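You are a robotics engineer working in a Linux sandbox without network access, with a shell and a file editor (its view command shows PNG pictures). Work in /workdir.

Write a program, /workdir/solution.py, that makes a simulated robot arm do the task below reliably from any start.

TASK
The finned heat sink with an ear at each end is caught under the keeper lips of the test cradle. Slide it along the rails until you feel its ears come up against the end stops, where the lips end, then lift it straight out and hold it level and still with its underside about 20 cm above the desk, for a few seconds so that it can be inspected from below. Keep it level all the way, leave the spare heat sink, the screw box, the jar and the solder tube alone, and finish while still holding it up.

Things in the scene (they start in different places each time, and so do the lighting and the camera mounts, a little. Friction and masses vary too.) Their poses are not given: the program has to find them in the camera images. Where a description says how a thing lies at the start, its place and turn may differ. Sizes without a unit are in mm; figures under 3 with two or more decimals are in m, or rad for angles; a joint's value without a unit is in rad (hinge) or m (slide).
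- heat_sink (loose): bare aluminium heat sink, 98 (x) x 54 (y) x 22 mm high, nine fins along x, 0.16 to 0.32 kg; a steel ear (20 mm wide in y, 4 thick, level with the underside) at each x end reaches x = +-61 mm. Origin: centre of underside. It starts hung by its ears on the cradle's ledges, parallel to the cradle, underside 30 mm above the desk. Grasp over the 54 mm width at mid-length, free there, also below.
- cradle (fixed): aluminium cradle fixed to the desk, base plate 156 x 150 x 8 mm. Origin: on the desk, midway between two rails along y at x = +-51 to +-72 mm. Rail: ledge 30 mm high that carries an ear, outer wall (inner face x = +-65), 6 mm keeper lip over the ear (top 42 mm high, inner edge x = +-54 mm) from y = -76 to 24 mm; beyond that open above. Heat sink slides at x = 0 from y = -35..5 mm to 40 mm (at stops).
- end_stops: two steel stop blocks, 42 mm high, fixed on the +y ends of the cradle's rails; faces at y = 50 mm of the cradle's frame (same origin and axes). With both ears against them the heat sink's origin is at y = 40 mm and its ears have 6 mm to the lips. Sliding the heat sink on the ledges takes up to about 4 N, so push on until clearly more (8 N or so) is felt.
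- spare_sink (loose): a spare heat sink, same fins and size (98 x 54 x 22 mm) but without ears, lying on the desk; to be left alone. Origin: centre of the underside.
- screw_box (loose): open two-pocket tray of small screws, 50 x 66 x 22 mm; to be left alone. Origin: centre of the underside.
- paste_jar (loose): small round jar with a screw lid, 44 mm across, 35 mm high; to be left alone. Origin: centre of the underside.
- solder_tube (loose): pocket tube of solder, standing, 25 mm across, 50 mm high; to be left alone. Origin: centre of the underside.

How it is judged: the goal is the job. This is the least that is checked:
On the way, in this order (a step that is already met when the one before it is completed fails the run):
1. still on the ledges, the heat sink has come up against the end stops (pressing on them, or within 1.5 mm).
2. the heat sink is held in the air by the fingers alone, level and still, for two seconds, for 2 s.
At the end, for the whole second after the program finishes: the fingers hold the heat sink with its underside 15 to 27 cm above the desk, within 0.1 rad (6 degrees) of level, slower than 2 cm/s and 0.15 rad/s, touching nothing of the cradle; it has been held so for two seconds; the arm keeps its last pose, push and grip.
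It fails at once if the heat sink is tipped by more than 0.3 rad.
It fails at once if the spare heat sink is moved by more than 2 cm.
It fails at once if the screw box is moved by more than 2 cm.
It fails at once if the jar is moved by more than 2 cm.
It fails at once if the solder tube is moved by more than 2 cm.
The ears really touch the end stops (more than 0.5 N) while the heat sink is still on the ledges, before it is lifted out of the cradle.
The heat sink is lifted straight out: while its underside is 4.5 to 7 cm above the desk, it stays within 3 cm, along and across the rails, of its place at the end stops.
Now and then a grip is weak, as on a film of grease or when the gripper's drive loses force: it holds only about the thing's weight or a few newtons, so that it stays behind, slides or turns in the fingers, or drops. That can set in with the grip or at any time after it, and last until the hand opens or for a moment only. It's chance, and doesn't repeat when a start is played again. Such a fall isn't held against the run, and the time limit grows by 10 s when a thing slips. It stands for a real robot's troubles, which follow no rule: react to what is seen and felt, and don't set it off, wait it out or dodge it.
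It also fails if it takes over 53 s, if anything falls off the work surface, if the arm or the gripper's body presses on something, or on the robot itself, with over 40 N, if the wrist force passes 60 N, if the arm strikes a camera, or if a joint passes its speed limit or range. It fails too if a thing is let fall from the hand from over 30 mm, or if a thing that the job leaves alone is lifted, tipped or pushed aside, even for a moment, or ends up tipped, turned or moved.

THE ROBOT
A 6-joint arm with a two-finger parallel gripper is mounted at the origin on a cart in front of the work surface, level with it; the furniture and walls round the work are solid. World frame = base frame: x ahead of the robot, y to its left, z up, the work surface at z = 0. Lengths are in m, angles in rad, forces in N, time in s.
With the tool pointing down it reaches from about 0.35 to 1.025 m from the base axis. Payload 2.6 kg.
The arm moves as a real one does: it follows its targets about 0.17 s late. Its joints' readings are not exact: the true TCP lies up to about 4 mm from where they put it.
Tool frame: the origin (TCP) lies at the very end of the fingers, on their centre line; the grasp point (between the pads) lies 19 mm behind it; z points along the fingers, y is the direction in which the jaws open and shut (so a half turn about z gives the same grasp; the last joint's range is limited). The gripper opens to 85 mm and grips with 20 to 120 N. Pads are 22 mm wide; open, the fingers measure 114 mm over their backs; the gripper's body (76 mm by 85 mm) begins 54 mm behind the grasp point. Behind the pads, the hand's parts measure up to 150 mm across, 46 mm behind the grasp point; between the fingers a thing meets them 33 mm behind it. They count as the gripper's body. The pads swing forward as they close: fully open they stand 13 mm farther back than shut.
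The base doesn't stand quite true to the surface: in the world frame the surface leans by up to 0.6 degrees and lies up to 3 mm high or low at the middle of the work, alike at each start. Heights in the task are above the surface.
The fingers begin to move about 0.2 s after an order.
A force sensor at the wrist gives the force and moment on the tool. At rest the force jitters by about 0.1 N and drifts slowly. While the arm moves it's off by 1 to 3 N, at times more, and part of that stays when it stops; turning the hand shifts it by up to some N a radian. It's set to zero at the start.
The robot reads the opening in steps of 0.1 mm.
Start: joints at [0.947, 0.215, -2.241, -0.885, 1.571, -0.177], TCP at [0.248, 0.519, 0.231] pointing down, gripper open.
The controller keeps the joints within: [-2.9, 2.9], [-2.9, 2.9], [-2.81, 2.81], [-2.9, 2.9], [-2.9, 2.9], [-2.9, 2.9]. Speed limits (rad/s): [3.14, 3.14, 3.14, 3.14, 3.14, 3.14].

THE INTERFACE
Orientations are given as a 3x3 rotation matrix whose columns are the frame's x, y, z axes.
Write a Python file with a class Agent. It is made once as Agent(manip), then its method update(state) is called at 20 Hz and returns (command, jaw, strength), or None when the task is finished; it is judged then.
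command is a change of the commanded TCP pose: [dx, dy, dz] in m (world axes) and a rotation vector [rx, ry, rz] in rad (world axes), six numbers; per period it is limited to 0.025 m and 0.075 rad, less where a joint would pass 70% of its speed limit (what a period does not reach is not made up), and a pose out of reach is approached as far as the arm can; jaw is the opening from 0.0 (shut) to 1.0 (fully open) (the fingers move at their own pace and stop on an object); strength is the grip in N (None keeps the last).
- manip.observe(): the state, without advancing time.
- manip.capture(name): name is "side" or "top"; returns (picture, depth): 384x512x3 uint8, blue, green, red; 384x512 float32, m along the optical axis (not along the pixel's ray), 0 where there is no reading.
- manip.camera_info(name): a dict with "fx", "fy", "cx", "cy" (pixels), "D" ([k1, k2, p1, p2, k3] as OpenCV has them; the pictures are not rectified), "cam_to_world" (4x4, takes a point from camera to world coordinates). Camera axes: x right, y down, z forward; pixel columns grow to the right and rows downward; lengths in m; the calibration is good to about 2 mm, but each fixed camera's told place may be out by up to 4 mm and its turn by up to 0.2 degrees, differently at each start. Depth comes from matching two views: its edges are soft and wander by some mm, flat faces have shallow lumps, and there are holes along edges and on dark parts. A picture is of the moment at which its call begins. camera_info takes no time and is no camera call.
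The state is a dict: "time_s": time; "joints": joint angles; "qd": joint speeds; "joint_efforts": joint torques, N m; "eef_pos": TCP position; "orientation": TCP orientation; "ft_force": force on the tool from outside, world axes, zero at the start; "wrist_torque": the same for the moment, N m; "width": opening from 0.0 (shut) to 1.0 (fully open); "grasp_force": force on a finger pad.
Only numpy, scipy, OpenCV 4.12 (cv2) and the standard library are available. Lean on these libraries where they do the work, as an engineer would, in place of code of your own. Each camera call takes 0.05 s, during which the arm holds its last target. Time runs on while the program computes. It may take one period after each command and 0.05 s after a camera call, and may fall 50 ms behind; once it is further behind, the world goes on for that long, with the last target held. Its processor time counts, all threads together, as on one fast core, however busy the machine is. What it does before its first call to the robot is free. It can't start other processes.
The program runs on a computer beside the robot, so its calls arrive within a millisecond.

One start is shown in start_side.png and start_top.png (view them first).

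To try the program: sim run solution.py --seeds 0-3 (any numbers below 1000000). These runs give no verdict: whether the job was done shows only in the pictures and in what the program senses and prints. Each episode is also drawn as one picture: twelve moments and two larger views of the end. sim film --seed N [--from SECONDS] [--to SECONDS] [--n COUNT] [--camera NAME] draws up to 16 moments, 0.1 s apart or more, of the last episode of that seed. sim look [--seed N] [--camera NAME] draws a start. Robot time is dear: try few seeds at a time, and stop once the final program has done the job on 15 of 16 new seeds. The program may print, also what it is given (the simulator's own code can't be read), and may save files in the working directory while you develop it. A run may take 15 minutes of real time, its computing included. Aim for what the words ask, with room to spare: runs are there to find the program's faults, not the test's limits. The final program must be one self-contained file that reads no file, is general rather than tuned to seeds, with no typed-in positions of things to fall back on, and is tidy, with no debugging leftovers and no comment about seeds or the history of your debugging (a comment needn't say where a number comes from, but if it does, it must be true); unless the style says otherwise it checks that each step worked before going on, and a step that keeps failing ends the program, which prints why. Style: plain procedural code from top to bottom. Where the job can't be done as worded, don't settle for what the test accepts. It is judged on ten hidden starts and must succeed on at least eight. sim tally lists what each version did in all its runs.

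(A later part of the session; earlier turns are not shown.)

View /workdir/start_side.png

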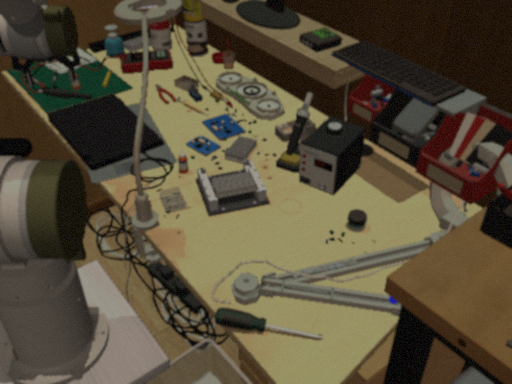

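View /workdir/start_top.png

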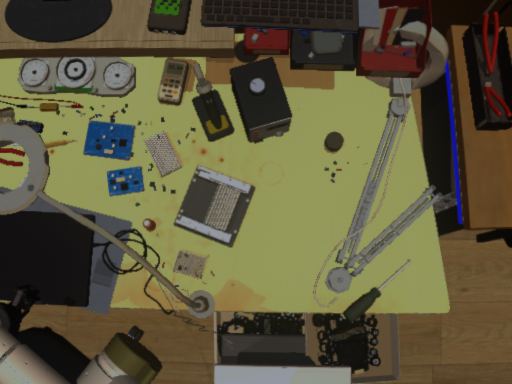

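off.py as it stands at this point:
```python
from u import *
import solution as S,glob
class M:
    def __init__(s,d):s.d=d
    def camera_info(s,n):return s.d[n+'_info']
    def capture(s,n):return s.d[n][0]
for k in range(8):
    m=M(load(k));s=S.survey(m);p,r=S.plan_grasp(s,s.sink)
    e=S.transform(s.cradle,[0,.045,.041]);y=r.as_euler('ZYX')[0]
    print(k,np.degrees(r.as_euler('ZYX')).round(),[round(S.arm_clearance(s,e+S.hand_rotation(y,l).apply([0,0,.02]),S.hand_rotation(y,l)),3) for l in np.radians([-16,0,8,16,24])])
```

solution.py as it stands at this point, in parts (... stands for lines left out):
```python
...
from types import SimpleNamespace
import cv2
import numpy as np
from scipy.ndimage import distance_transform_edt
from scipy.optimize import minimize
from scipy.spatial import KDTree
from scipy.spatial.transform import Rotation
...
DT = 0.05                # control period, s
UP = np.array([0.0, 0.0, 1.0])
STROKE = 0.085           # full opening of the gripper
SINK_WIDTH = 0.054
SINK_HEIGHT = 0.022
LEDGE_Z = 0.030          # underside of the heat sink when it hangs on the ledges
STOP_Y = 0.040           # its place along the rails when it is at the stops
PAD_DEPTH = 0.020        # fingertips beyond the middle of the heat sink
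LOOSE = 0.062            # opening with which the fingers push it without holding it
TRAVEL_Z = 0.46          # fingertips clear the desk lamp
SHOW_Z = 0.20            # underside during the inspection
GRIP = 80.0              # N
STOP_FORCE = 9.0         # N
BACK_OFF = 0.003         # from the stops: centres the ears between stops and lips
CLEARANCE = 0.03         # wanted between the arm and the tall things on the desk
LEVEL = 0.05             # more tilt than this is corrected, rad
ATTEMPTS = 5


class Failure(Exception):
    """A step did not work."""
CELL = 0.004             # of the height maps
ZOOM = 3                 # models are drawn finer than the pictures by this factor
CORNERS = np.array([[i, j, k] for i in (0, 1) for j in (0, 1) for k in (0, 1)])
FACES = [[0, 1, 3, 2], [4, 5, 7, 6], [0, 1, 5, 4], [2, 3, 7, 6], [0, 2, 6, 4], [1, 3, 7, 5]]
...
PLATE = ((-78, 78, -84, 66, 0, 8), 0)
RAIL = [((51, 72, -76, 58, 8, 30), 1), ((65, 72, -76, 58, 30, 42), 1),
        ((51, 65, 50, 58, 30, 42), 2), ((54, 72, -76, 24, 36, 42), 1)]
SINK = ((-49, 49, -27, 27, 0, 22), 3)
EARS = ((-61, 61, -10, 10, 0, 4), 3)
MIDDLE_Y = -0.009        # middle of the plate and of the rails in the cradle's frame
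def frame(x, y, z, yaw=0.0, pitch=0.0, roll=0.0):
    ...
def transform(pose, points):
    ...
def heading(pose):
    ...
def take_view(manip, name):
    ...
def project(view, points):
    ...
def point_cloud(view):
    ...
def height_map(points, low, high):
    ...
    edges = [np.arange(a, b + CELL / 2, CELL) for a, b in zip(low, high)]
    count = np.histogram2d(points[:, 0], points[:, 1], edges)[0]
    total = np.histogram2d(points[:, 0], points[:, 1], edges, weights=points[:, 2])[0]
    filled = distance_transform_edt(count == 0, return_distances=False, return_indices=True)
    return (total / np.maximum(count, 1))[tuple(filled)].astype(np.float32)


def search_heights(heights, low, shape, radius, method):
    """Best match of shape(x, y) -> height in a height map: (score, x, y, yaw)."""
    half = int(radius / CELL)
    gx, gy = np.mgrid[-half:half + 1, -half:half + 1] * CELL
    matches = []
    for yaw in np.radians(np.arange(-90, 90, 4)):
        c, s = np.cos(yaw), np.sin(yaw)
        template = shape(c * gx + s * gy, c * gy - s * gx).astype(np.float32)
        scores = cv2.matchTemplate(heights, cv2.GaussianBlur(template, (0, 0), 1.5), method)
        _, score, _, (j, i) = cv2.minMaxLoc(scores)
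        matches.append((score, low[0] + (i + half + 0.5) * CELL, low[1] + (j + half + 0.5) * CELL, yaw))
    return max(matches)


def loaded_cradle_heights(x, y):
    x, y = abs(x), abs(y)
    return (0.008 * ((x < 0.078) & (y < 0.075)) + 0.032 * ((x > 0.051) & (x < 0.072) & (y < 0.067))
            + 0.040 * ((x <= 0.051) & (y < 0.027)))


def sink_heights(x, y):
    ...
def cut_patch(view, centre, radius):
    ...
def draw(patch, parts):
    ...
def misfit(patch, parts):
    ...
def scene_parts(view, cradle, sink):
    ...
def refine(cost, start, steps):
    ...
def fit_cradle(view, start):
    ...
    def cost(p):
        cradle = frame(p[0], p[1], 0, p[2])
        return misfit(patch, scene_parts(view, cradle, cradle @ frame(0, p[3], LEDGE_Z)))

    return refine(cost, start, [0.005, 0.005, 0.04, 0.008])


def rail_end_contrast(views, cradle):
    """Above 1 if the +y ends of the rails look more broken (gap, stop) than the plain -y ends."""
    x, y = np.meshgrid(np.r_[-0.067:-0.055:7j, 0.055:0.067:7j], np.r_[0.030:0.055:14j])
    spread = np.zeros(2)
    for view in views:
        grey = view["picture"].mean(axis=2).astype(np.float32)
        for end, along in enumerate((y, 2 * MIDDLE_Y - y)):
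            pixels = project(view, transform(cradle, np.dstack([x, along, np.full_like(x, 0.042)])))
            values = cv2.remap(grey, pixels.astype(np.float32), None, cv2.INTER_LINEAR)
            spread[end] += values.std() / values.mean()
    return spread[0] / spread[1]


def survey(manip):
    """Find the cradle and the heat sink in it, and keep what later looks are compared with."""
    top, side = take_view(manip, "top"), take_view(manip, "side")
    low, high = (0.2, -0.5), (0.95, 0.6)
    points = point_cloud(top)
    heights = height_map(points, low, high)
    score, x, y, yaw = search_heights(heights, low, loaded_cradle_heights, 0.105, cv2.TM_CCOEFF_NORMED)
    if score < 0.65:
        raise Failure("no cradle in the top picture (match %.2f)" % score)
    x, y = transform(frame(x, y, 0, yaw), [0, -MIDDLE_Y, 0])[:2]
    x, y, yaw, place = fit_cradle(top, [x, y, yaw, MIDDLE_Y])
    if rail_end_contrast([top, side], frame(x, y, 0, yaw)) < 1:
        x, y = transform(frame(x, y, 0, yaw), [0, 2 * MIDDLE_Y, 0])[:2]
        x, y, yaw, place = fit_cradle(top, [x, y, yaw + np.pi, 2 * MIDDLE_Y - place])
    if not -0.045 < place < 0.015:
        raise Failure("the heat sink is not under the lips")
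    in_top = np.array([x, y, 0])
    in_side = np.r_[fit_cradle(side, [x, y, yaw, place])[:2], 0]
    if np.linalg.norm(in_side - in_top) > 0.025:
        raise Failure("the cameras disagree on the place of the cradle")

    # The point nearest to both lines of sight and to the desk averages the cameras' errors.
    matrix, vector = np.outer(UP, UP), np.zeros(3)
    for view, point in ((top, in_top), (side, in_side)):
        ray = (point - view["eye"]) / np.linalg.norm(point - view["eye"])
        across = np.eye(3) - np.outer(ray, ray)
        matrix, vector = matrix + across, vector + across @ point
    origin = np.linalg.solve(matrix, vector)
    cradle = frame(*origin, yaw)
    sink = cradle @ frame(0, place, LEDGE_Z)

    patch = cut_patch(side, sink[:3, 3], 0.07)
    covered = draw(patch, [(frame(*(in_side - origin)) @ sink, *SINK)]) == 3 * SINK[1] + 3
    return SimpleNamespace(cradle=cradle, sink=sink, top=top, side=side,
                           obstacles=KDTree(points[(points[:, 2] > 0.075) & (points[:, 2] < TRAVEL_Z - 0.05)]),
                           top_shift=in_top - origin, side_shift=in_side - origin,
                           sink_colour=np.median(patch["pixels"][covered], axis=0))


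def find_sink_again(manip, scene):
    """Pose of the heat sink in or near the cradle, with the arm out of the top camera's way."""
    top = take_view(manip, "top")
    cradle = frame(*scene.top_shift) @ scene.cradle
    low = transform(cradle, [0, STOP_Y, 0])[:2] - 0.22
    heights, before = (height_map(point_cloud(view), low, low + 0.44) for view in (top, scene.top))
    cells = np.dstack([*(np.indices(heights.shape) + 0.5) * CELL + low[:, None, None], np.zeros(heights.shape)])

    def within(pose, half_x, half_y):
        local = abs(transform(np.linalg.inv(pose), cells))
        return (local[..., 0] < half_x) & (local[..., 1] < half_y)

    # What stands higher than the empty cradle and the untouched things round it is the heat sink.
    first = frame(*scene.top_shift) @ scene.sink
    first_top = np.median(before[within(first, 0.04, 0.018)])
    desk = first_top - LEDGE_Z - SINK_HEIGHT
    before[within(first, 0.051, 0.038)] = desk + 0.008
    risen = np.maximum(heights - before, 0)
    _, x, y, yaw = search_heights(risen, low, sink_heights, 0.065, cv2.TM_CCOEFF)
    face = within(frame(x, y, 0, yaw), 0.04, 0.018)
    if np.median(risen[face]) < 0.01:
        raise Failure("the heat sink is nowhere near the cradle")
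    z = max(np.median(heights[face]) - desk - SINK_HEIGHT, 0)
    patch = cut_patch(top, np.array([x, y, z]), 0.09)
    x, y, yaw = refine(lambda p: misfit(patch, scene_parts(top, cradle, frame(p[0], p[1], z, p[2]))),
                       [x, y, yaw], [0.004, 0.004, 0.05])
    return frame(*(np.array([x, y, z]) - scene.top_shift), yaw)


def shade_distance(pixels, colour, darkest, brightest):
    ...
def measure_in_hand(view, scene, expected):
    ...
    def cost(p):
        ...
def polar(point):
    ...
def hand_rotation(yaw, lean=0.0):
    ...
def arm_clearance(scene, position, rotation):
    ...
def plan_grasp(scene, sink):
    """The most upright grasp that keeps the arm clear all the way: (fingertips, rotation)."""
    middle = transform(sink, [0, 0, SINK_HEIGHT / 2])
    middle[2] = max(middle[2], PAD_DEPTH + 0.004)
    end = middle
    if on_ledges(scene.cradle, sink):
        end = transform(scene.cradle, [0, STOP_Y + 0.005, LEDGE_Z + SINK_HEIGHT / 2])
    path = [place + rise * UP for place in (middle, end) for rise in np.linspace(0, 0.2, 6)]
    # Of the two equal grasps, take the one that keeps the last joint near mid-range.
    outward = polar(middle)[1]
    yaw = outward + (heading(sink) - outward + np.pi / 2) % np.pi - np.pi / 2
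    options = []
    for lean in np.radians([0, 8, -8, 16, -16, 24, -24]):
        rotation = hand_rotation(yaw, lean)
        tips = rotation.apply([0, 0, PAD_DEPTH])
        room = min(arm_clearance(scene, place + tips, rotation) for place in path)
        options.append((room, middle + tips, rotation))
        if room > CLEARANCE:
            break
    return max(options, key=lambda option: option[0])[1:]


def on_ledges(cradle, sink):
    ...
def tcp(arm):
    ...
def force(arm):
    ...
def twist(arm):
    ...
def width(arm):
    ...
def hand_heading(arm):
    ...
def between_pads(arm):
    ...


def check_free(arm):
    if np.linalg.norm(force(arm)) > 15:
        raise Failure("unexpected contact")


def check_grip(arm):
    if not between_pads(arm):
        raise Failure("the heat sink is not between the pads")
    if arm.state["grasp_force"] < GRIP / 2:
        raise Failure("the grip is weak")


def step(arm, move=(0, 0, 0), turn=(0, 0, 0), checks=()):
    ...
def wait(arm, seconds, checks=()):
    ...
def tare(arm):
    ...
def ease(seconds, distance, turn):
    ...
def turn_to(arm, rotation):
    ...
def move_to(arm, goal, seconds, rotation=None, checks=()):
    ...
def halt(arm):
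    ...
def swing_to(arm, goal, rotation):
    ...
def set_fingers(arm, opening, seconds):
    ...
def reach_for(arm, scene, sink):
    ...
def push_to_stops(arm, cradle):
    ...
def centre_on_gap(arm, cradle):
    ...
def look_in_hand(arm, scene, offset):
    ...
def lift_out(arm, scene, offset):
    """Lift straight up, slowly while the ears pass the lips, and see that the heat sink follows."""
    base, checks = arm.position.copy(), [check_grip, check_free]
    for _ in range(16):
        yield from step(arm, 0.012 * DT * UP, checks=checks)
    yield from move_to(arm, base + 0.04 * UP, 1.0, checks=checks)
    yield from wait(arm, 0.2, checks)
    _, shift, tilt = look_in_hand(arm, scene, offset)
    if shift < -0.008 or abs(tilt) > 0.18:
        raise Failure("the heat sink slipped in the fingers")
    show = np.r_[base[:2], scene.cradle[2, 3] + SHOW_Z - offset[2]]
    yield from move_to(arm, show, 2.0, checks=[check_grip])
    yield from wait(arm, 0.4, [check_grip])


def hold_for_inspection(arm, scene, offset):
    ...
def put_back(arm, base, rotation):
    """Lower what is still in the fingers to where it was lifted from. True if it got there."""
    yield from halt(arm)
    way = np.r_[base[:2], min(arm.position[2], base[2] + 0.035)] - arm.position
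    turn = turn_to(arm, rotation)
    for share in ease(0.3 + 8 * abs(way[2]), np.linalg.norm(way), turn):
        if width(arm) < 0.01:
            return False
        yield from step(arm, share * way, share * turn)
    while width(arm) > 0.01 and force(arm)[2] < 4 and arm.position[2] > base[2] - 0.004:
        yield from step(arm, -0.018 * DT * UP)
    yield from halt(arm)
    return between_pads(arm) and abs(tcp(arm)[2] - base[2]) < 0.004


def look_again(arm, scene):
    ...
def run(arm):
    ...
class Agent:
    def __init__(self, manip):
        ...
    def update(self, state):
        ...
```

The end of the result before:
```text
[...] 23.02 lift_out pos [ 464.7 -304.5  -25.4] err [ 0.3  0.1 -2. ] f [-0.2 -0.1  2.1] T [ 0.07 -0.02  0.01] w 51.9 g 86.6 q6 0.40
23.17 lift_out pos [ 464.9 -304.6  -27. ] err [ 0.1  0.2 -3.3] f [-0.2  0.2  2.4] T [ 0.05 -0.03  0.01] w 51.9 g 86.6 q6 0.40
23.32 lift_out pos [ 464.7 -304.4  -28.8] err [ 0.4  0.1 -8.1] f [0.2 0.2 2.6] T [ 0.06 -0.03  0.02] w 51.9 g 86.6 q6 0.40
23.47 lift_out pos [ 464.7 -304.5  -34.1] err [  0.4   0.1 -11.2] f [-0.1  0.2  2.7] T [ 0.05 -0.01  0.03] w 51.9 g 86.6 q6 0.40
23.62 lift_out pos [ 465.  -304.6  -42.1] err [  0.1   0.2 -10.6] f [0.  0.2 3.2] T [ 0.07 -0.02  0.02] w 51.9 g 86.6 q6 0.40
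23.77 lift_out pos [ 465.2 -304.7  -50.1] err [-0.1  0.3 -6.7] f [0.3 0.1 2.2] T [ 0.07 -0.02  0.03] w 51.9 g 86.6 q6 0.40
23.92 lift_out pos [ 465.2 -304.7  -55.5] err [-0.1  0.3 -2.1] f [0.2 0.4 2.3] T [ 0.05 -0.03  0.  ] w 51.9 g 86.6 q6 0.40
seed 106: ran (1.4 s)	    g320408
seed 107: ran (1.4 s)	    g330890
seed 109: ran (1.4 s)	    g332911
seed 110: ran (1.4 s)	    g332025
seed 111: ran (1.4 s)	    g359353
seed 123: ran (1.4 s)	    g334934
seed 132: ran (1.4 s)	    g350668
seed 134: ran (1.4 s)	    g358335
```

```bash
cd /workdir; cat > det.py <<'E'
import solution as S,glob,pickle,numpy as np,cv2,time
class M:
    def __init__(s,d):s.d=d
    def camera_info(s,n):return s.d[n+'_info']
    def capture(s,n):return s.d[n][0]
if __name__=='__main__':
  for fn in sorted(glob.glob('data/g*.pkl')):
    m=M(pickle.load(open(fn,'rb')));top=S.take_view(m,'top');low,high=(.2,-.5),(.95,.6)
    H=S.height_map(S.point_cloud(top),low,high);out=[]
    for mode in range(3):
        h=np.minimum(H,.06) if mode else H
        half=26 if mode<2 else 28;gx,gy=np.mgrid[-half:half+1,-half:half+1]*.004;best=None;t0=time.process_time()
        for yaw in np.radians(np.arange(-90,90,4 if mode<2 else 6)):
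            c,s=np.cos(yaw),np.sin(yaw);x,y=c*gx+s*gy,c*gy-s*gx
            t=cv2.GaussianBlur(S.loaded_cradle_heights(x,y).astype(np.float32),(0,0),1.5)
            r=cv2.matchTemplate(h,t,cv2.TM_CCOEFF_NORMED,mask=((abs(x)<.088)&(abs(y)<.085)).astype(np.uint8) if mode==2 else None)
            r=np.nan_to_num(r,posinf=0,neginf=0)
            best=r if best is None else np.maximum(best,r)
        _,a,_,l=cv2.minMaxLoc(best);cv2.circle(best,l,20,0,-1)
        out.append('%.2f/%.2f (%.2f,%.2f) %.2fs'%(a,best.max(),.2+(l[1]+half)*.004,-.5+(l[0]+half)*.004,time.process_time()-t0))
    print(fn,out)
    if '358335' in fn: cv2.imwrite('t.png',np.hstack([cv2.resize(cv2.applyColorMap(np.clip(H[::-1,::-1]/.1*255,0,255).astype(np.uint8),cv2.COLORMAP_TURBO),(825,564)),cv2.resize(top['picture'][50:238,170:380],(630,564))]))
E
python3 det.py
```

View /workdir/t.png

```text
data/g00.pkl ['0.93/0.71 (0.54,-0.01) 0.16s', '0.93/0.63 (0.54,-0.01) 0.14s', '0.91/0.63 (0.54,-0.01) 0.24s']
data/g01.pkl ['0.94/0.69 (0.54,0.10) 0.15s', '0.94/0.62 (0.54,0.10) 0.16s', '0.92/0.66 (0.54,0.10) 0.24s']
data/g02.pkl ['0.95/0.69 (0.44,0.13) 0.17s', '0.95/0.60 (0.44,0.13) 0.15s', '0.94/0.60 (0.44,0.13) 0.23s']
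data/g03.pkl ['0.96/0.68 (0.45,0.10) 0.15s', '0.96/0.60 (0.45,0.10) 0.16s', '0.95/0.70 (0.45,0.10) 0.24s']
data/g04.pkl ['0.93/0.67 (0.52,-0.01) 0.14s', '0.93/0.60 (0.52,-0.01) 0.16s', '0.91/0.67 (0.52,-0.01) 0.24s']
data/g05.pkl ['0.82/0.68 (0.46,0.19) 0.15s', '0.82/0.61 (0.46,0.19) 0.16s', '0.85/0.64 (0.46,0.19) 0.24s']
data/g06.pkl ['0.94/0.70 (0.52,0.06) 0.15s', '0.94/0.61 (0.52,0.06) 0.16s', '0.92/0.66 (0.52,0.06) 0.25s']
data/g07.pkl ['0.93/0.68 (0.55,0.12) 0.14s', '0.93/0.67 (0.55,0.12) 0.16s', '0.90/0.63 (0.55,0.12) 0.24s']
data/g320408.pkl ['0.87/0.70 (0.49,-0.04) 0.16s', '0.87/0.59 (0.49,-0.04) 0.15s', '0.84/0.63 (0.48,-0.04) 0.26s']
data/g330890.pkl ['0.87/0.69 (0.57,-0.06) 0.14s', '0.87/0.62 (0.57,-0.06) 0.15s', '0.86/0.66 (0.57,-0.06) 0.24s']
data/g332025.pkl ['0.92/0.68 (0.46,0.14) 0.15s', '0.92/0.64 (0.46,0.14) 0.15s', '0.89/0.62 (0.46,0.15) 0.23s']
data/g332911.pkl ['0.90/0.68 (0.52,0.16) 0.17s', '0.90/0.63 (0.52,0.16) 0.16s', '0.87/0.67 (0.52,0.16) 0.22s']
data/g334934.pkl ['0.93/0.71 (0.44,0.03) 0.16s', '0.93/0.60 (0.44,0.03) 0.15s', '0.91/0.63 (0.44,0.03) 0.23s']
data/g350668.pkl ['0.95/0.70 (0.50,-0.00) 0.15s', '0.95/0.61 (0.50,-0.00) 0.14s', '0.92/0.65 (0.49,-0.00) 0.24s']
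data/g358335.pkl ['0.67/0.62 (0.76,0.06) 0.16s', '0.63/0.59 (0.62,-0.06) 0.14s', '0.89/0.65 (0.62,-0.05) 0.25s']
data/g359353.pkl ['0.89/0.69 (0.42,0.07) 0.16s', '0.89/0.66 (0.42,0.07) 0.16s', '0.85/0.65 (0.42,0.06) 0.24s']
```

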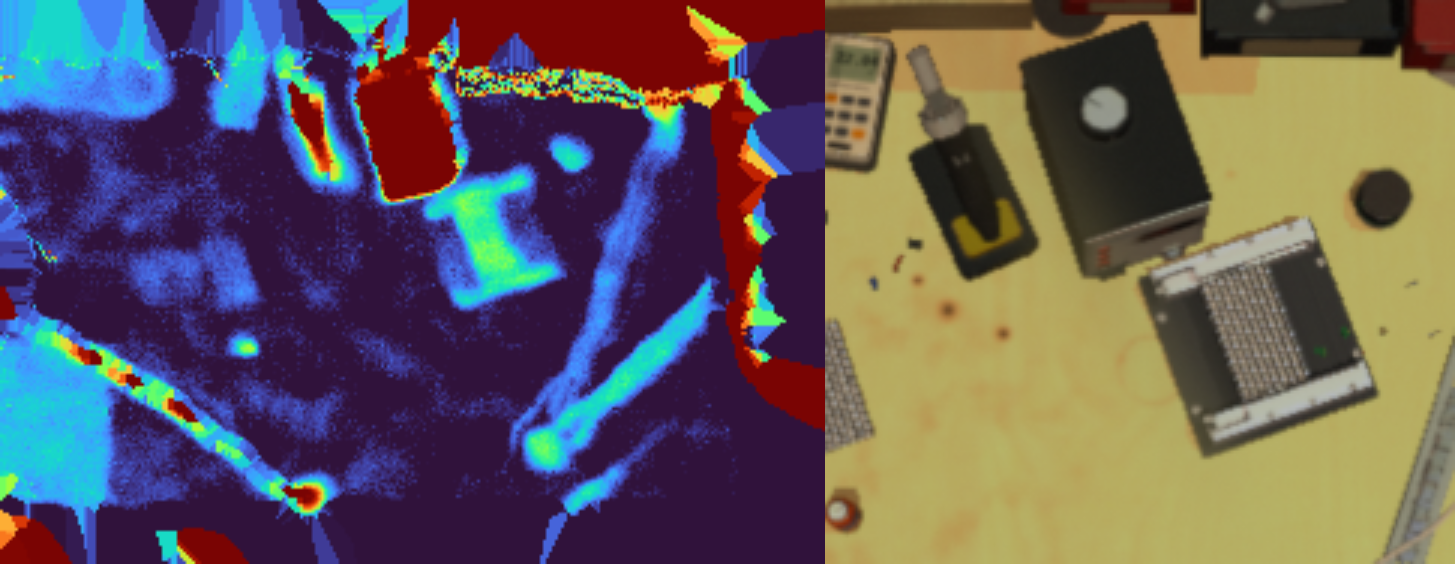

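```bash
cd /workdir; python3 - <<'E'
s=open('solution.py').read()
def rep(a,b):
    global s
    assert s.count(a)==1,a
    s=s.replace(a,b)
a=s.index('def search_heights');b=s.index('def loaded_cradle_heights')
s=s[:a]+'''def search_heights(heights, low, shape, extent, method):
    """Best match of shape(x, y) -> height, out to +-extent, in a height map: (score, x, y, yaw)."""
    # Tall neighbours are cut down, and a faint grain keeps flat areas from having no variance.
    grain = np.random.default_rng(0).normal(0, 0.001, heights.shape)
    heights = (np.minimum(heights, 0.06) + grain).astype(np.float32)
    half = int(np.hypot(*extent) / CELL)
    gx, gy = np.mgrid[-half:half + 1, -half:half + 1] * CELL
    matches = []
    for yaw in np.radians(np.arange(-90, 90, 5)):
        x, y = np.cos(yaw) * gx + np.sin(yaw) * gy, np.cos(yaw) * gy - np.sin(yaw) * gx
        template = cv2.GaussianBlur(shape(x, y).astype(np.float32), (0, 0), 1.5)
        mask = ((abs(x) < extent[0]) & (abs(y) < extent[1])).astype(np.uint8)
        _, score, _, (j, i) = cv2.minMaxLoc(cv2.matchTemplate(heights, template, method, mask=mask))
        matches.append((score, low[0] + (i + half + 0.5) * CELL, low[1] + (j + half + 0.5) * CELL, yaw))
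    return max(matches)


'''+s[b:]
rep("loaded_cradle_heights, 0.105,","loaded_cradle_heights, (0.088, 0.085),")
rep("sink_heights, 0.065,","sink_heights, (0.065, 0.043),")
rep("score < 0.65","score < 0.73")
rep("CLEARANCE = 0.03  ","CLEARANCE = 0.045 ")
rep("    return max(options, key=lambda option: option[0])[1:]\n",'''    room, position, rotation = max(options, key=lambda option: option[0])
    if room < 0:
        raise Failure("no room for the hand")
    return position, rotation
''')
rep('''def check_grip(arm):''','''def check_not_caught(arm):
    if force(arm)[2] < -12 or np.linalg.norm(force(arm)) > 25:
        raise Failure("the heat sink is caught")


def check_grip(arm):''')
rep("[check_grip, check_free]","[check_grip, check_not_caught]")
rep('''    while width(arm) > 0.01 and force(arm)[2] < 4 and arm.position[2] > base[2] - 0.004:
        yield from step(arm, -0.018 * DT * UP)
    yield from halt(arm)
    return between_pads(arm) and abs(tcp(arm)[2] - base[2]) < 0.004
''','''    while arm.position[2] > base[2]:
        if width(arm) < 0.01 or force(arm)[2] > 4:
            yield from halt(arm)
            break
        yield from step(arm, -0.018 * DT * UP)
    yield from wait(arm, 0.2)
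    return between_pads(arm) and abs(tcp(arm)[2] - base[2]) < 0.004
''')
open('solution.py','w').write(s)
E
cat > off.py <<'E'
from det import *
R=[]
_r=S.rail_end_contrast
def rc(*a):
    r=_r(*a);print('contrast %.2f'%r,end=' ');return r
S.rail_end_contrast=rc
for fn in sorted(glob.glob('data/g*.pkl')):
    m=M(pickle.load(open(fn,'rb')));s=S.survey(m);p,r=S.plan_grasp(s,s.sink)
    l=np.linalg.inv(s.sink)@S.find_sink_again(m,s)
    print(fn,s.cradle[:3,3].round(3),np.degrees(r.as_euler('ZYX')[:2]).round(1),'room %.3f'%S.arm_clearance(s,p,r),(1e3*(s.top_shift-s.side_shift)).round(1),'again',(l[:3,3]*1e3).round(1),round(S.heading(l),3))
    if len(fn)>13:
      for v,sh in ((s.top,s.top_shift),(s.side,s.side_shift)):
        pa=S.cut_patch(v,s.cradle[:3,3]+[0,0,.02],.135);T=S.frame(*sh)
        l=S.draw(pa,S.scene_parts(v,T@s.cradle,T@s.sink)).reshape(pa['shape']);im=cv2.convertScaleAbs(pa['pixels'].reshape(*pa['shape'],3),alpha=1.3)
        im[(l!=np.roll(l,1,0))|(l!=np.roll(l,1,1))]=(0,0,255);R.append(cv2.resize(im,(400,400)))
cv2.imwrite('t.png',np.vstack([np.hstack(R[i:i+4]) for i in range(0,16,4)]))
E
python3 off.py
```

View /workdir/t.png

```text
contrast 1.98 data/g00.pkl [ 0.539  0.003 -0.001] [5.9 0. ] room 0.110 [2. 3. 0.] again [-2.6  0.3  0. ] 0.001
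contrast 1.83 data/g01.pkl [ 0.539  0.115 -0.002] [31.  0.] room 0.079 [-1.9 11.6  0. ] again [ 0.7 -0.6  0. ] -0.003
contrast 2.55 data/g02.pkl [0.436 0.139 0.   ] [-28.1   8. ] room 0.089 [ 2.2 -3.   0. ] again [-3.3 -1.   0.2] 0.003
contrast 1.47 data/g03.pkl [ 0.452  0.104 -0.001] [-23.5   0. ] room 0.095 [6.6 3.  0. ] again [-3.1  1.3 -0.4] -0.014
contrast 2.87 data/g04.pkl [ 0.534  0.003 -0.001] [-29.   0.] room 0.103 [-0.5  6.8  0. ] again [-1.7  0.4 -0.1] 0.01
contrast 2.91 data/g05.pkl [ 0.476  0.221 -0.   ] [-33.2  16. ] room 0.088 [ 1.9 -0.8  0. ] again [-2.  -0.7  0. ] 0.006
contrast 2.59 data/g06.pkl [0.521 0.07  0.001] [-8.6  0. ] room 0.110 [-2.8 -2.7  0. ] again [-1.9 -0.   0.1] -0.003
contrast 1.66 data/g07.pkl [0.546 0.118 0.   ] [-19.2   0. ] room 0.078 [ 4.2 -2.1  0. ] again [ 0.7 -0.2  0.2] 0.001
contrast 1.12 data/g320408.pkl [ 0.49  -0.016 -0.001] [-2.6  0. ] room 0.145 [0.8 3.2 0. ] again [-2.9 -0.1 -0. ] -0.005
contrast 2.02 data/g330890.pkl [ 0.562 -0.024 -0.   ] [16.3  0. ] room 0.100 [ 5.6 -1.1  0. ] again [ 1.9 -1.5  0.2] 0.005
contrast 1.84 data/g332025.pkl [ 0.462  0.146 -0.   ] [0.2 8. ] room 0.085 [-6.1  4.1  0. ] again [-2.8  0.2 -0. ] -0.009
contrast 1.60 data/g332911.pkl [0.518 0.185 0.002] [12. 16.] room 0.081 [-3.9 -6.2  0. ] again [-2.3  0.1 -0.1] -0.004
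contrast 2.08 data/g334934.pkl [ 0.45   0.037 -0.002] [-21.7   0. ] room 0.133 [-0.8  7.8  0. ] again [-4.1  0.6  0. ] 0.008
contrast 1.70 data/g350668.pkl [0.487 0.008 0.   ] [26.1  0. ] room 0.129 [ 8.6 -4.8  0. ] again [-3.5 -0.5  0.5] -0.003
contrast 2.24 data/g358335.pkl [ 0.627 -0.045  0.001] [19.3 -8. ] room 0.054 [-0.9 -3.6  0. ] again [ 0.9 -0.3 -0.1] 0.003
contrast 0.91 data/g359353.pkl [0.424 0.072 0.001] [10.9  0. ] room 0.107 [-4.7 -1.7  0. ] again [ 1.6  0.2 -0. ] 3.133
```

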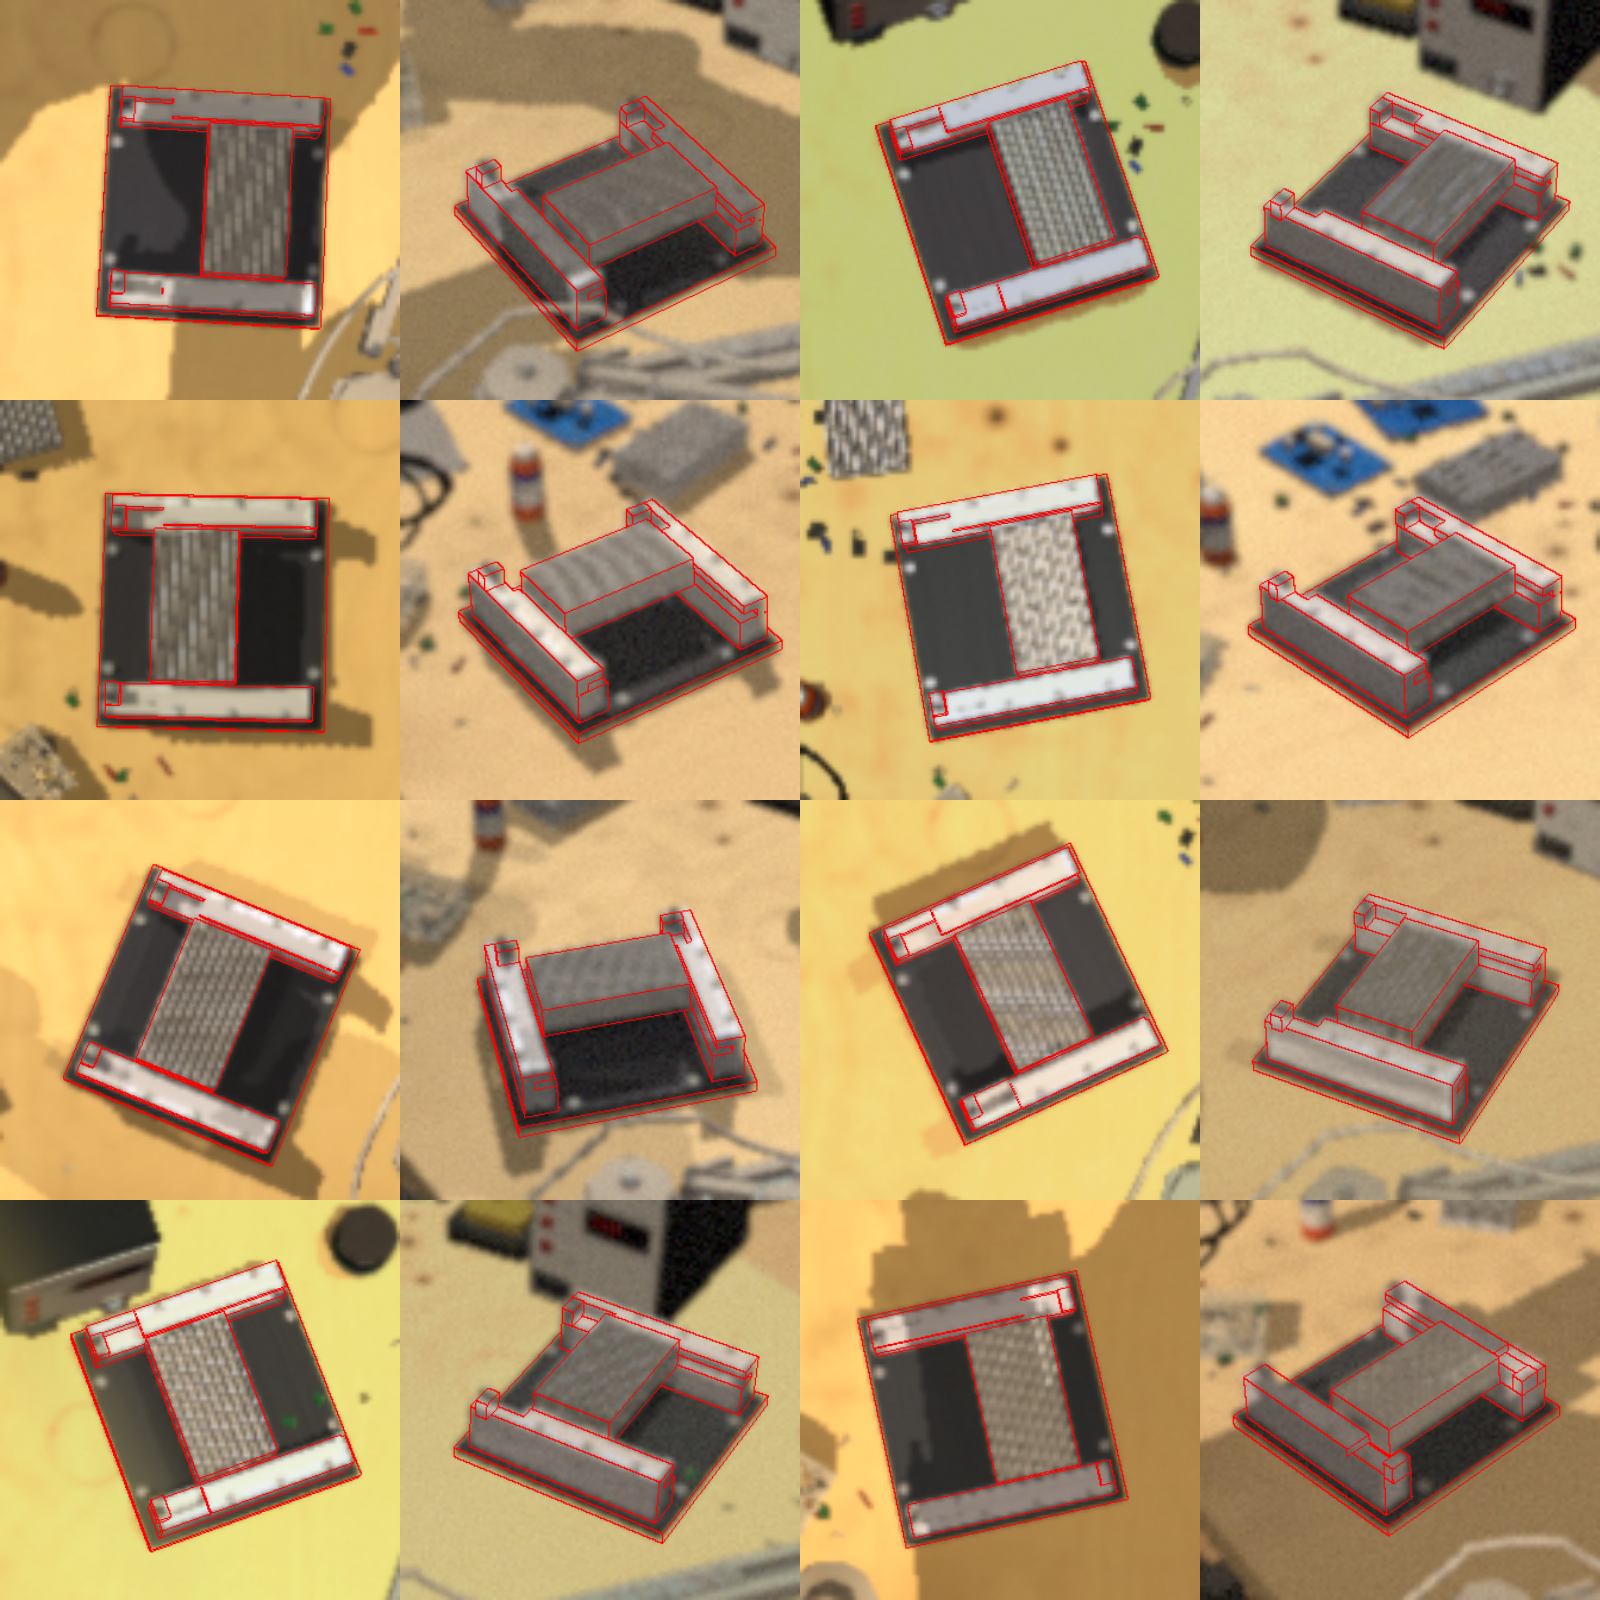

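```bash
cd /workdir; cat > cue.py <<'E'
from det import *
S.rail_end_contrast=lambda *a:2
np.set_printoptions(suppress=True,linewidth=200)
R=[]
for fn in sorted(glob.glob('data/g*.pkl')):
    m=M(pickle.load(open(fn,'rb')));s=S.survey(m);out=[]
    for v,sh in ((s.top,s.top_shift),(s.side,s.side_shift)):
        T=S.frame(*sh)@s.cradle
        g=np.log(v['picture'].mean(2).astype(np.float32)+5)
        bh=cv2.morphologyEx(g,cv2.MORPH_BLACKHAT,np.ones((5,5)))
        def samp(im,x,y):return cv2.remap(im,S.project(v,S.transform(T,np.dstack([x,y,x*0+.042]))).astype(np.float32),None,1)
        for y0,y1 in ((.022,.056),(.044,.056)):
            x,y=np.meshgrid(np.r_[-.065:-.055:6j,.055:.065:6j],np.r_[y0:y1:14j])
            out+=[samp(bh,x,y).mean(),samp(bh,x,-.018-y).mean()]
        P=S.transform(np.linalg.inv(T),S.point_cloud(v));P=P[(abs(abs(P[:,0])-.060)<.008)&(P[:,2]<.06)&(P[:,2]>.015)]
        out.append(10*(P[abs(P[:,1]+.018+.04)<.012,2].mean()-P[abs(P[:,1]-.04)<.012,2].mean()))
    print(fn[5:12],np.round(np.array(out)*100,1))
E
python3 cue.py
```

```text
g00.pkl [11.8  2.2 16.5  1.4  8.7 24.7  1.4 33.7  1.2  0.9]
g01.pkl [10.3  1.7 10.1  1.5 -1.  22.8  1.3 25.8  1.5  1.1]
g02.pkl [19.1  0.9 40.4  1.1  2.  16.2  1.3 27.4  0.3 -0.1]
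g03.pkl [11.4  0.9 22.5  0.9  3.4 17.9  1.1 29.6  0.9 -5.8]
g04.pkl [11.4  1.2 18.5  1.2  5.1 15.5  1.  27.4  0.5 -1.9]
g05.pkl [10.7  0.7 20.4  0.4  5.4 16.4  1.2 34.8  0.7  1.4]
g06.pkl [11.5  0.9 17.2  1.   5.3 21.2  0.6 32.5  0.6 -0.6]
g07.pkl [12.9  1.  20.4  1.   2.6 23.   1.1 29.   1.   1.1]
g320408 [15.9  2.7 21.6  2.9  0.9 16.7  1.6 25.   0.9  2.6]
g330890 [15.2  1.5 15.8  1.3  5.9 25.2  0.9 25.8  1.   5.8]
g332025 [13.2  0.7 19.   0.6  4.2 18.7  0.8 27.3  0.6 -5. ]
g332911 [12.6  1.2 20.5  0.5  0.4 24.5  0.8 34.9  0.5  0.3]
g334934 [18.4  1.5 23.3  1.1  5.  22.4  1.6 34.5  1.2 -4. ]
g350668 [15.8  1.  14.9  1.   2.7 14.3  1.  21.9  0.6  0.5]
g358335 [11.6  1.5 11.2  1.3  5.3 20.7  1.1 28.1  0.6  0.4]
g359353 [ 5.7  2.5 10.4  2.3  4.6 10.8  1.7 18.7  2.1  2.4]
```

```bash
cd /workdir; python3 - <<'E'
s=open('solution.py').read()
a=s.index('def rail_end_contrast');b=s.index('def survey')
s=s[:a]+'''def rail_end_contrast(views, cradle):
    """How much more the +y ends of the rails show thin dark marks (lip end, stop) than the -y ends."""
    x, y = np.meshgrid(np.r_[-0.065:-0.055:6j, 0.055:0.065:6j], np.r_[0.022:0.056:18j])
    marks = np.zeros(2)
    for view in views:
        # The black-hat filter passes narrow dark features but not the edges of shadows.
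        grey = np.log(view["picture"].mean(axis=2).astype(np.float32) + 5)
        dark = cv2.morphologyEx(grey, cv2.MORPH_BLACKHAT, np.ones((5, 5)))
        for end, along in enumerate((y, 2 * MIDDLE_Y - y)):
            pixels = project(view, transform(cradle, np.dstack([x, along, np.full_like(x, 0.042)])))
            marks[end] += cv2.remap(dark, pixels.astype(np.float32), None, cv2.INTER_LINEAR).mean()
    return marks[0] / marks[1]


'''+s[b:]
s=s.replace('''    if rail_end_contrast([top, side], frame(x, y, 0, yaw)) < 1:
''','''    contrast = rail_end_contrast([top, side], frame(x, y, 0, yaw))
    if 0.85 < contrast < 1.15:
        raise Failure("cannot tell at which end of the rails the stops are")
    if contrast < 1:
''')
open('solution.py','w').write(s)
E
python3 off.py | cut -c1-70; cat solution.py logger.txt > dev.py; rm data/s_*; for s in 134 111 106 109 10-13; do sim run dev.py --seeds $s | grep -v drawn; done
```

```text
contrast 11.12 data/g00.pkl [ 0.539  0.003 -0.001] [5.9 0. ] room 0.11
contrast 10.14 data/g01.pkl [ 0.539  0.115 -0.002] [31.  0.] room 0.07
contrast 11.33 data/g02.pkl [0.436 0.139 0.   ] [-28.1   8. ] room 0.0
contrast 7.14 data/g03.pkl [ 0.452  0.104 -0.001] [-23.5   0. ] room 0
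contrast 7.92 data/g04.pkl [ 0.534  0.003 -0.001] [-29.   0.] room 0.1
contrast 15.43 data/g05.pkl [ 0.476  0.221 -0.   ] [-33.2  16. ] room 
contrast 17.34 data/g06.pkl [0.521 0.07  0.001] [-8.6  0. ] room 0.110
contrast 7.21 data/g07.pkl [0.546 0.118 0.   ] [-19.2   0. ] room 0.07
contrast 8.46 data/g320408.pkl [ 0.49  -0.016 -0.001] [-2.6  0. ] room
contrast 8.42 data/g330890.pkl [ 0.562 -0.024 -0.   ] [16.3  0. ] room
contrast 17.24 data/g332025.pkl [ 0.462  0.146 -0.   ] [0.2 8. ] room 
contrast 5.30 data/g332911.pkl [0.518 0.185 0.002] [12. 16.] room 0.08
contrast 11.55 data/g334934.pkl [ 0.45   0.037 -0.002] [-21.7   0. ] r
contrast 7.44 data/g350668.pkl [0.487 0.008 0.   ] [26.1  0. ] room 0.
contrast 6.70 data/g358335.pkl [ 0.627 -0.045  0.001] [19.3 -8. ] room
contrast 3.48 data/g359353.pkl [0.421 0.089 0.001] [11.1  0. ] room 0.
seed 134: ran (44.17 s, 0.72 s of it while the program computed)
  peaks (forces smoothed over 0.04 s; joint_speed as a share of its limit): {'wrist_N': 11.01, 'joint_speed': 0.38}
  printed:
    cradle [ 0.6266 -0.0453  0.0009] 19.3
    lean [ 19.3  -8.  180. ] room 0.054
      hand [0.53 0.01 0.05]
      hand [-4.46  3.24  0.02]
      hand [-4.55  1.52  0.06]
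      hand [-5.15  2.53  0.05]
      hand [-5.    3.15  0.04]
      hand [-3.99  2.51  0.03]
      hand [-5.17  2.38  0.05]
      hand [-4.89  1.35  0.08]
    Attempt 1, at 25.2 s: the heat sink slides or turns in the fingers
      hand [0.66 0.8  0.03]
      hand [-5.86  2.57  0.06]
      hand [-3.97  4.51 -0.07]
      hand [-5.15  4.24 -0.06]
      hand [-4.21  3.24 -0.05]
      hand [-6.14  3.72 -0.03]
      hand [-5.52  4.34 -0.06]
      hand [-4.81  3.6  -0.05]
      hand [-5.22  4.38 -0.05]
    Done: the heat sink is held up, level and still.
    data/s_35833.pkl
1 run
seed 111: ran (26.52 s, 0.68 s of it while the program computed)
  peaks (forces smoothed over 0.04 s; joint_speed as a share of its limit): {'wrist_N': 10.99, 'joint_speed': 0.61}
  printed:
    cradle [0.4207 0.0894 0.0009] 11.1
    lean [ 11.1   0.  180. ] room 0.106
      hand [-2.    5.01  0.05]
      hand [-2.58  5.95  0.04]
      hand [-2.05  5.48  0.03]
      hand [-2.43  5.54  0.03]
      hand [-1.95  5.81  0.02]
      hand [-2.02  5.16  0.03]
      hand [-1.94  5.13  0.03]
      hand [-2.05  5.48  0.02]
    Done: the heat sink is held up, level and still.
    data/s_35935.pkl
1 run
seed 106: ran (27.02 s, 0.68 s of it while the program computed)
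  peaks (forces smoothed over 0.04 s; joint_speed as a share of its limit): {'wrist_N': 11.23, 'joint_speed': 0.5}
  printed:
    cradle [ 0.4899 -0.016  -0.0008] -2.6
    lean [ -2.6   0.  180. ] room 0.145
      hand [0.39 1.99 0.1 ]
      hand [-7.17  3.82 -0.02]
      hand [-8.28  3.83 -0.01]
      hand [-8.26  3.76 -0.02]
      hand [-7.47  4.16 -0.01]
      hand [-8.24  5.46 -0.02]
      hand [-7.94  4.74 -0.01]
      hand [-7.56  3.95 -0.03]
    Done: the heat sink is held up, level and still.
    data/s_32040.pkl
1 run
seed 109: stopped at 53.00 s: out of time (53.0 s, 1.15 s of it while the program computed)
  peaks (forces smoothed over 0.04 s; joint_speed as a share of its limit): {'wrist_N': 11.81, 'joint_speed': 0.39}
  printed:
    cradle [0.5178 0.1852 0.0017] 12.0
    lean [ 12.  16. 180.] room 0.081
    Attempt 1, at 15.6 s: only one ear bears on the stops
    refound [-0.0024  0.0394  0.0339] 0.5 True
    lean [ 12.4  16.  180. ] room 0.053
    Attempt 2, at 29.3 s: only one ear bears on the stops
    refound [-0.0023  0.0394  0.0333] 0.4 True
    lean [ 12.3  16.  180. ] room 0.052
    Attempt 3, at 42.9 s: only one ear bears on the stops
    refound [-0.0023  0.0395  0.033 ] 0.4 True
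    lean [ 12.4  16.  180. ] room 0.052
1 run
seed 10: ran (25.59 s, 0.69 s of it while the program computed)
  peaks (forces smoothed over 0.04 s; joint_speed as a share of its limit): {'wrist_N': 14.73, 'joint_speed': 0.45}
  printed:
    cradle [5.347e-01 7.940e-02 3.000e-04] -24.0
    lean [-24.   0. 180.] room 0.109
      hand [0.13 1.91 0.01]
      hand [0.18 2.89 0.02]
      hand [-0.07  2.8   0.02]
      hand [0.04 2.71 0.02]
      hand [0.09 2.68 0.02]
      hand [0.   2.77 0.02]
      hand [-0.09  2.67  0.02]
      hand [0.04 2.92 0.02]
    Done: the heat sink is held up, level and still.
    data/s_34245.pkl
seed 11: stopped at 53.00 s: out of time (53.0 s, 1.68 s of it while the program computed)
  peaks (forces smoothed over 0.04 s; joint_speed as a share of its limit): {'wrist_N': 14.62, 'joint_speed': 0.47}
  printed:
    cradle [ 0.5773 -0.0211  0.0018] -32.6
    lean [-32.6 -24.  180. ] room 0.064
    Attempt 1, at 15.0 s: only one ear bears on the stops
    refound [-0.0006  0.0396  0.0311] 0.4 True
    lean [-32.2 -24.  180. ] room 0.037
    Attempt 2, at 28.9 s: only one ear bears on the stops
    refound [-0.0006  0.0395  0.032 ] 0.4 True
    lean [-32.2 -24.  180. ] room 0.038
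    Attempt 3, at 42.7 s: only one ear bears on the stops
    refound [0.0005 0.0397 0.0309] 1.1 True
    lean [-31.5 -24.  180. ] room 0.037
seed 12: ran (25.54 s, 0.64 s of it while the program computed)
  peaks (forces smoothed over 0.04 s; joint_speed as a share of its limit): {'wrist_N': 13.04, 'joint_speed': 0.57}
  printed:
    cradle [ 0.4613  0.0453 -0.0014] -21.7
    lean [-21.7   0.  180. ] room 0.137
      hand [0.57 3.06 0.04]
      hand [-1.63  3.73 -0.01]
      hand [-1.12  3.54 -0.01]
      hand [-1.14  3.57 -0.02]
      hand [-1.17  3.77 -0.02]
      hand [-1.24  3.53 -0.01]
      hand [-1.21  3.55 -0.01]
      hand [-1.82  3.31 -0.01]
    Done: the heat sink is held up, level and still.
    data/s_33564.pkl
seed 13: ran (24.71 s, 0.66 s of it while the program computed)
  peaks (forces smoothed over 0.04 s; joint_speed as a share of its limit): {'wrist_N': 11.92, 'joint_speed': 0.45}
  printed:
    cradle [ 0.5238  0.0093 -0.0013] -16.6
    lean [-16.6   0.  180. ] room 0.116
      hand [0.86 2.7  0.06]
      hand [-0.15  4.07 -0.02]
      hand [ 0.21  4.   -0.02]
      hand [ 0.12  4.09 -0.01]
      hand [ 0.16  4.04 -0.01]
      hand [ 0.3   4.37 -0.01]
      hand [ 0.18  4.26 -0.01]
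      hand [ 0.13  4.2  -0.01]
    Done: the heat sink is held up, level and still.
    data/s_35371.pkl
4 run
```

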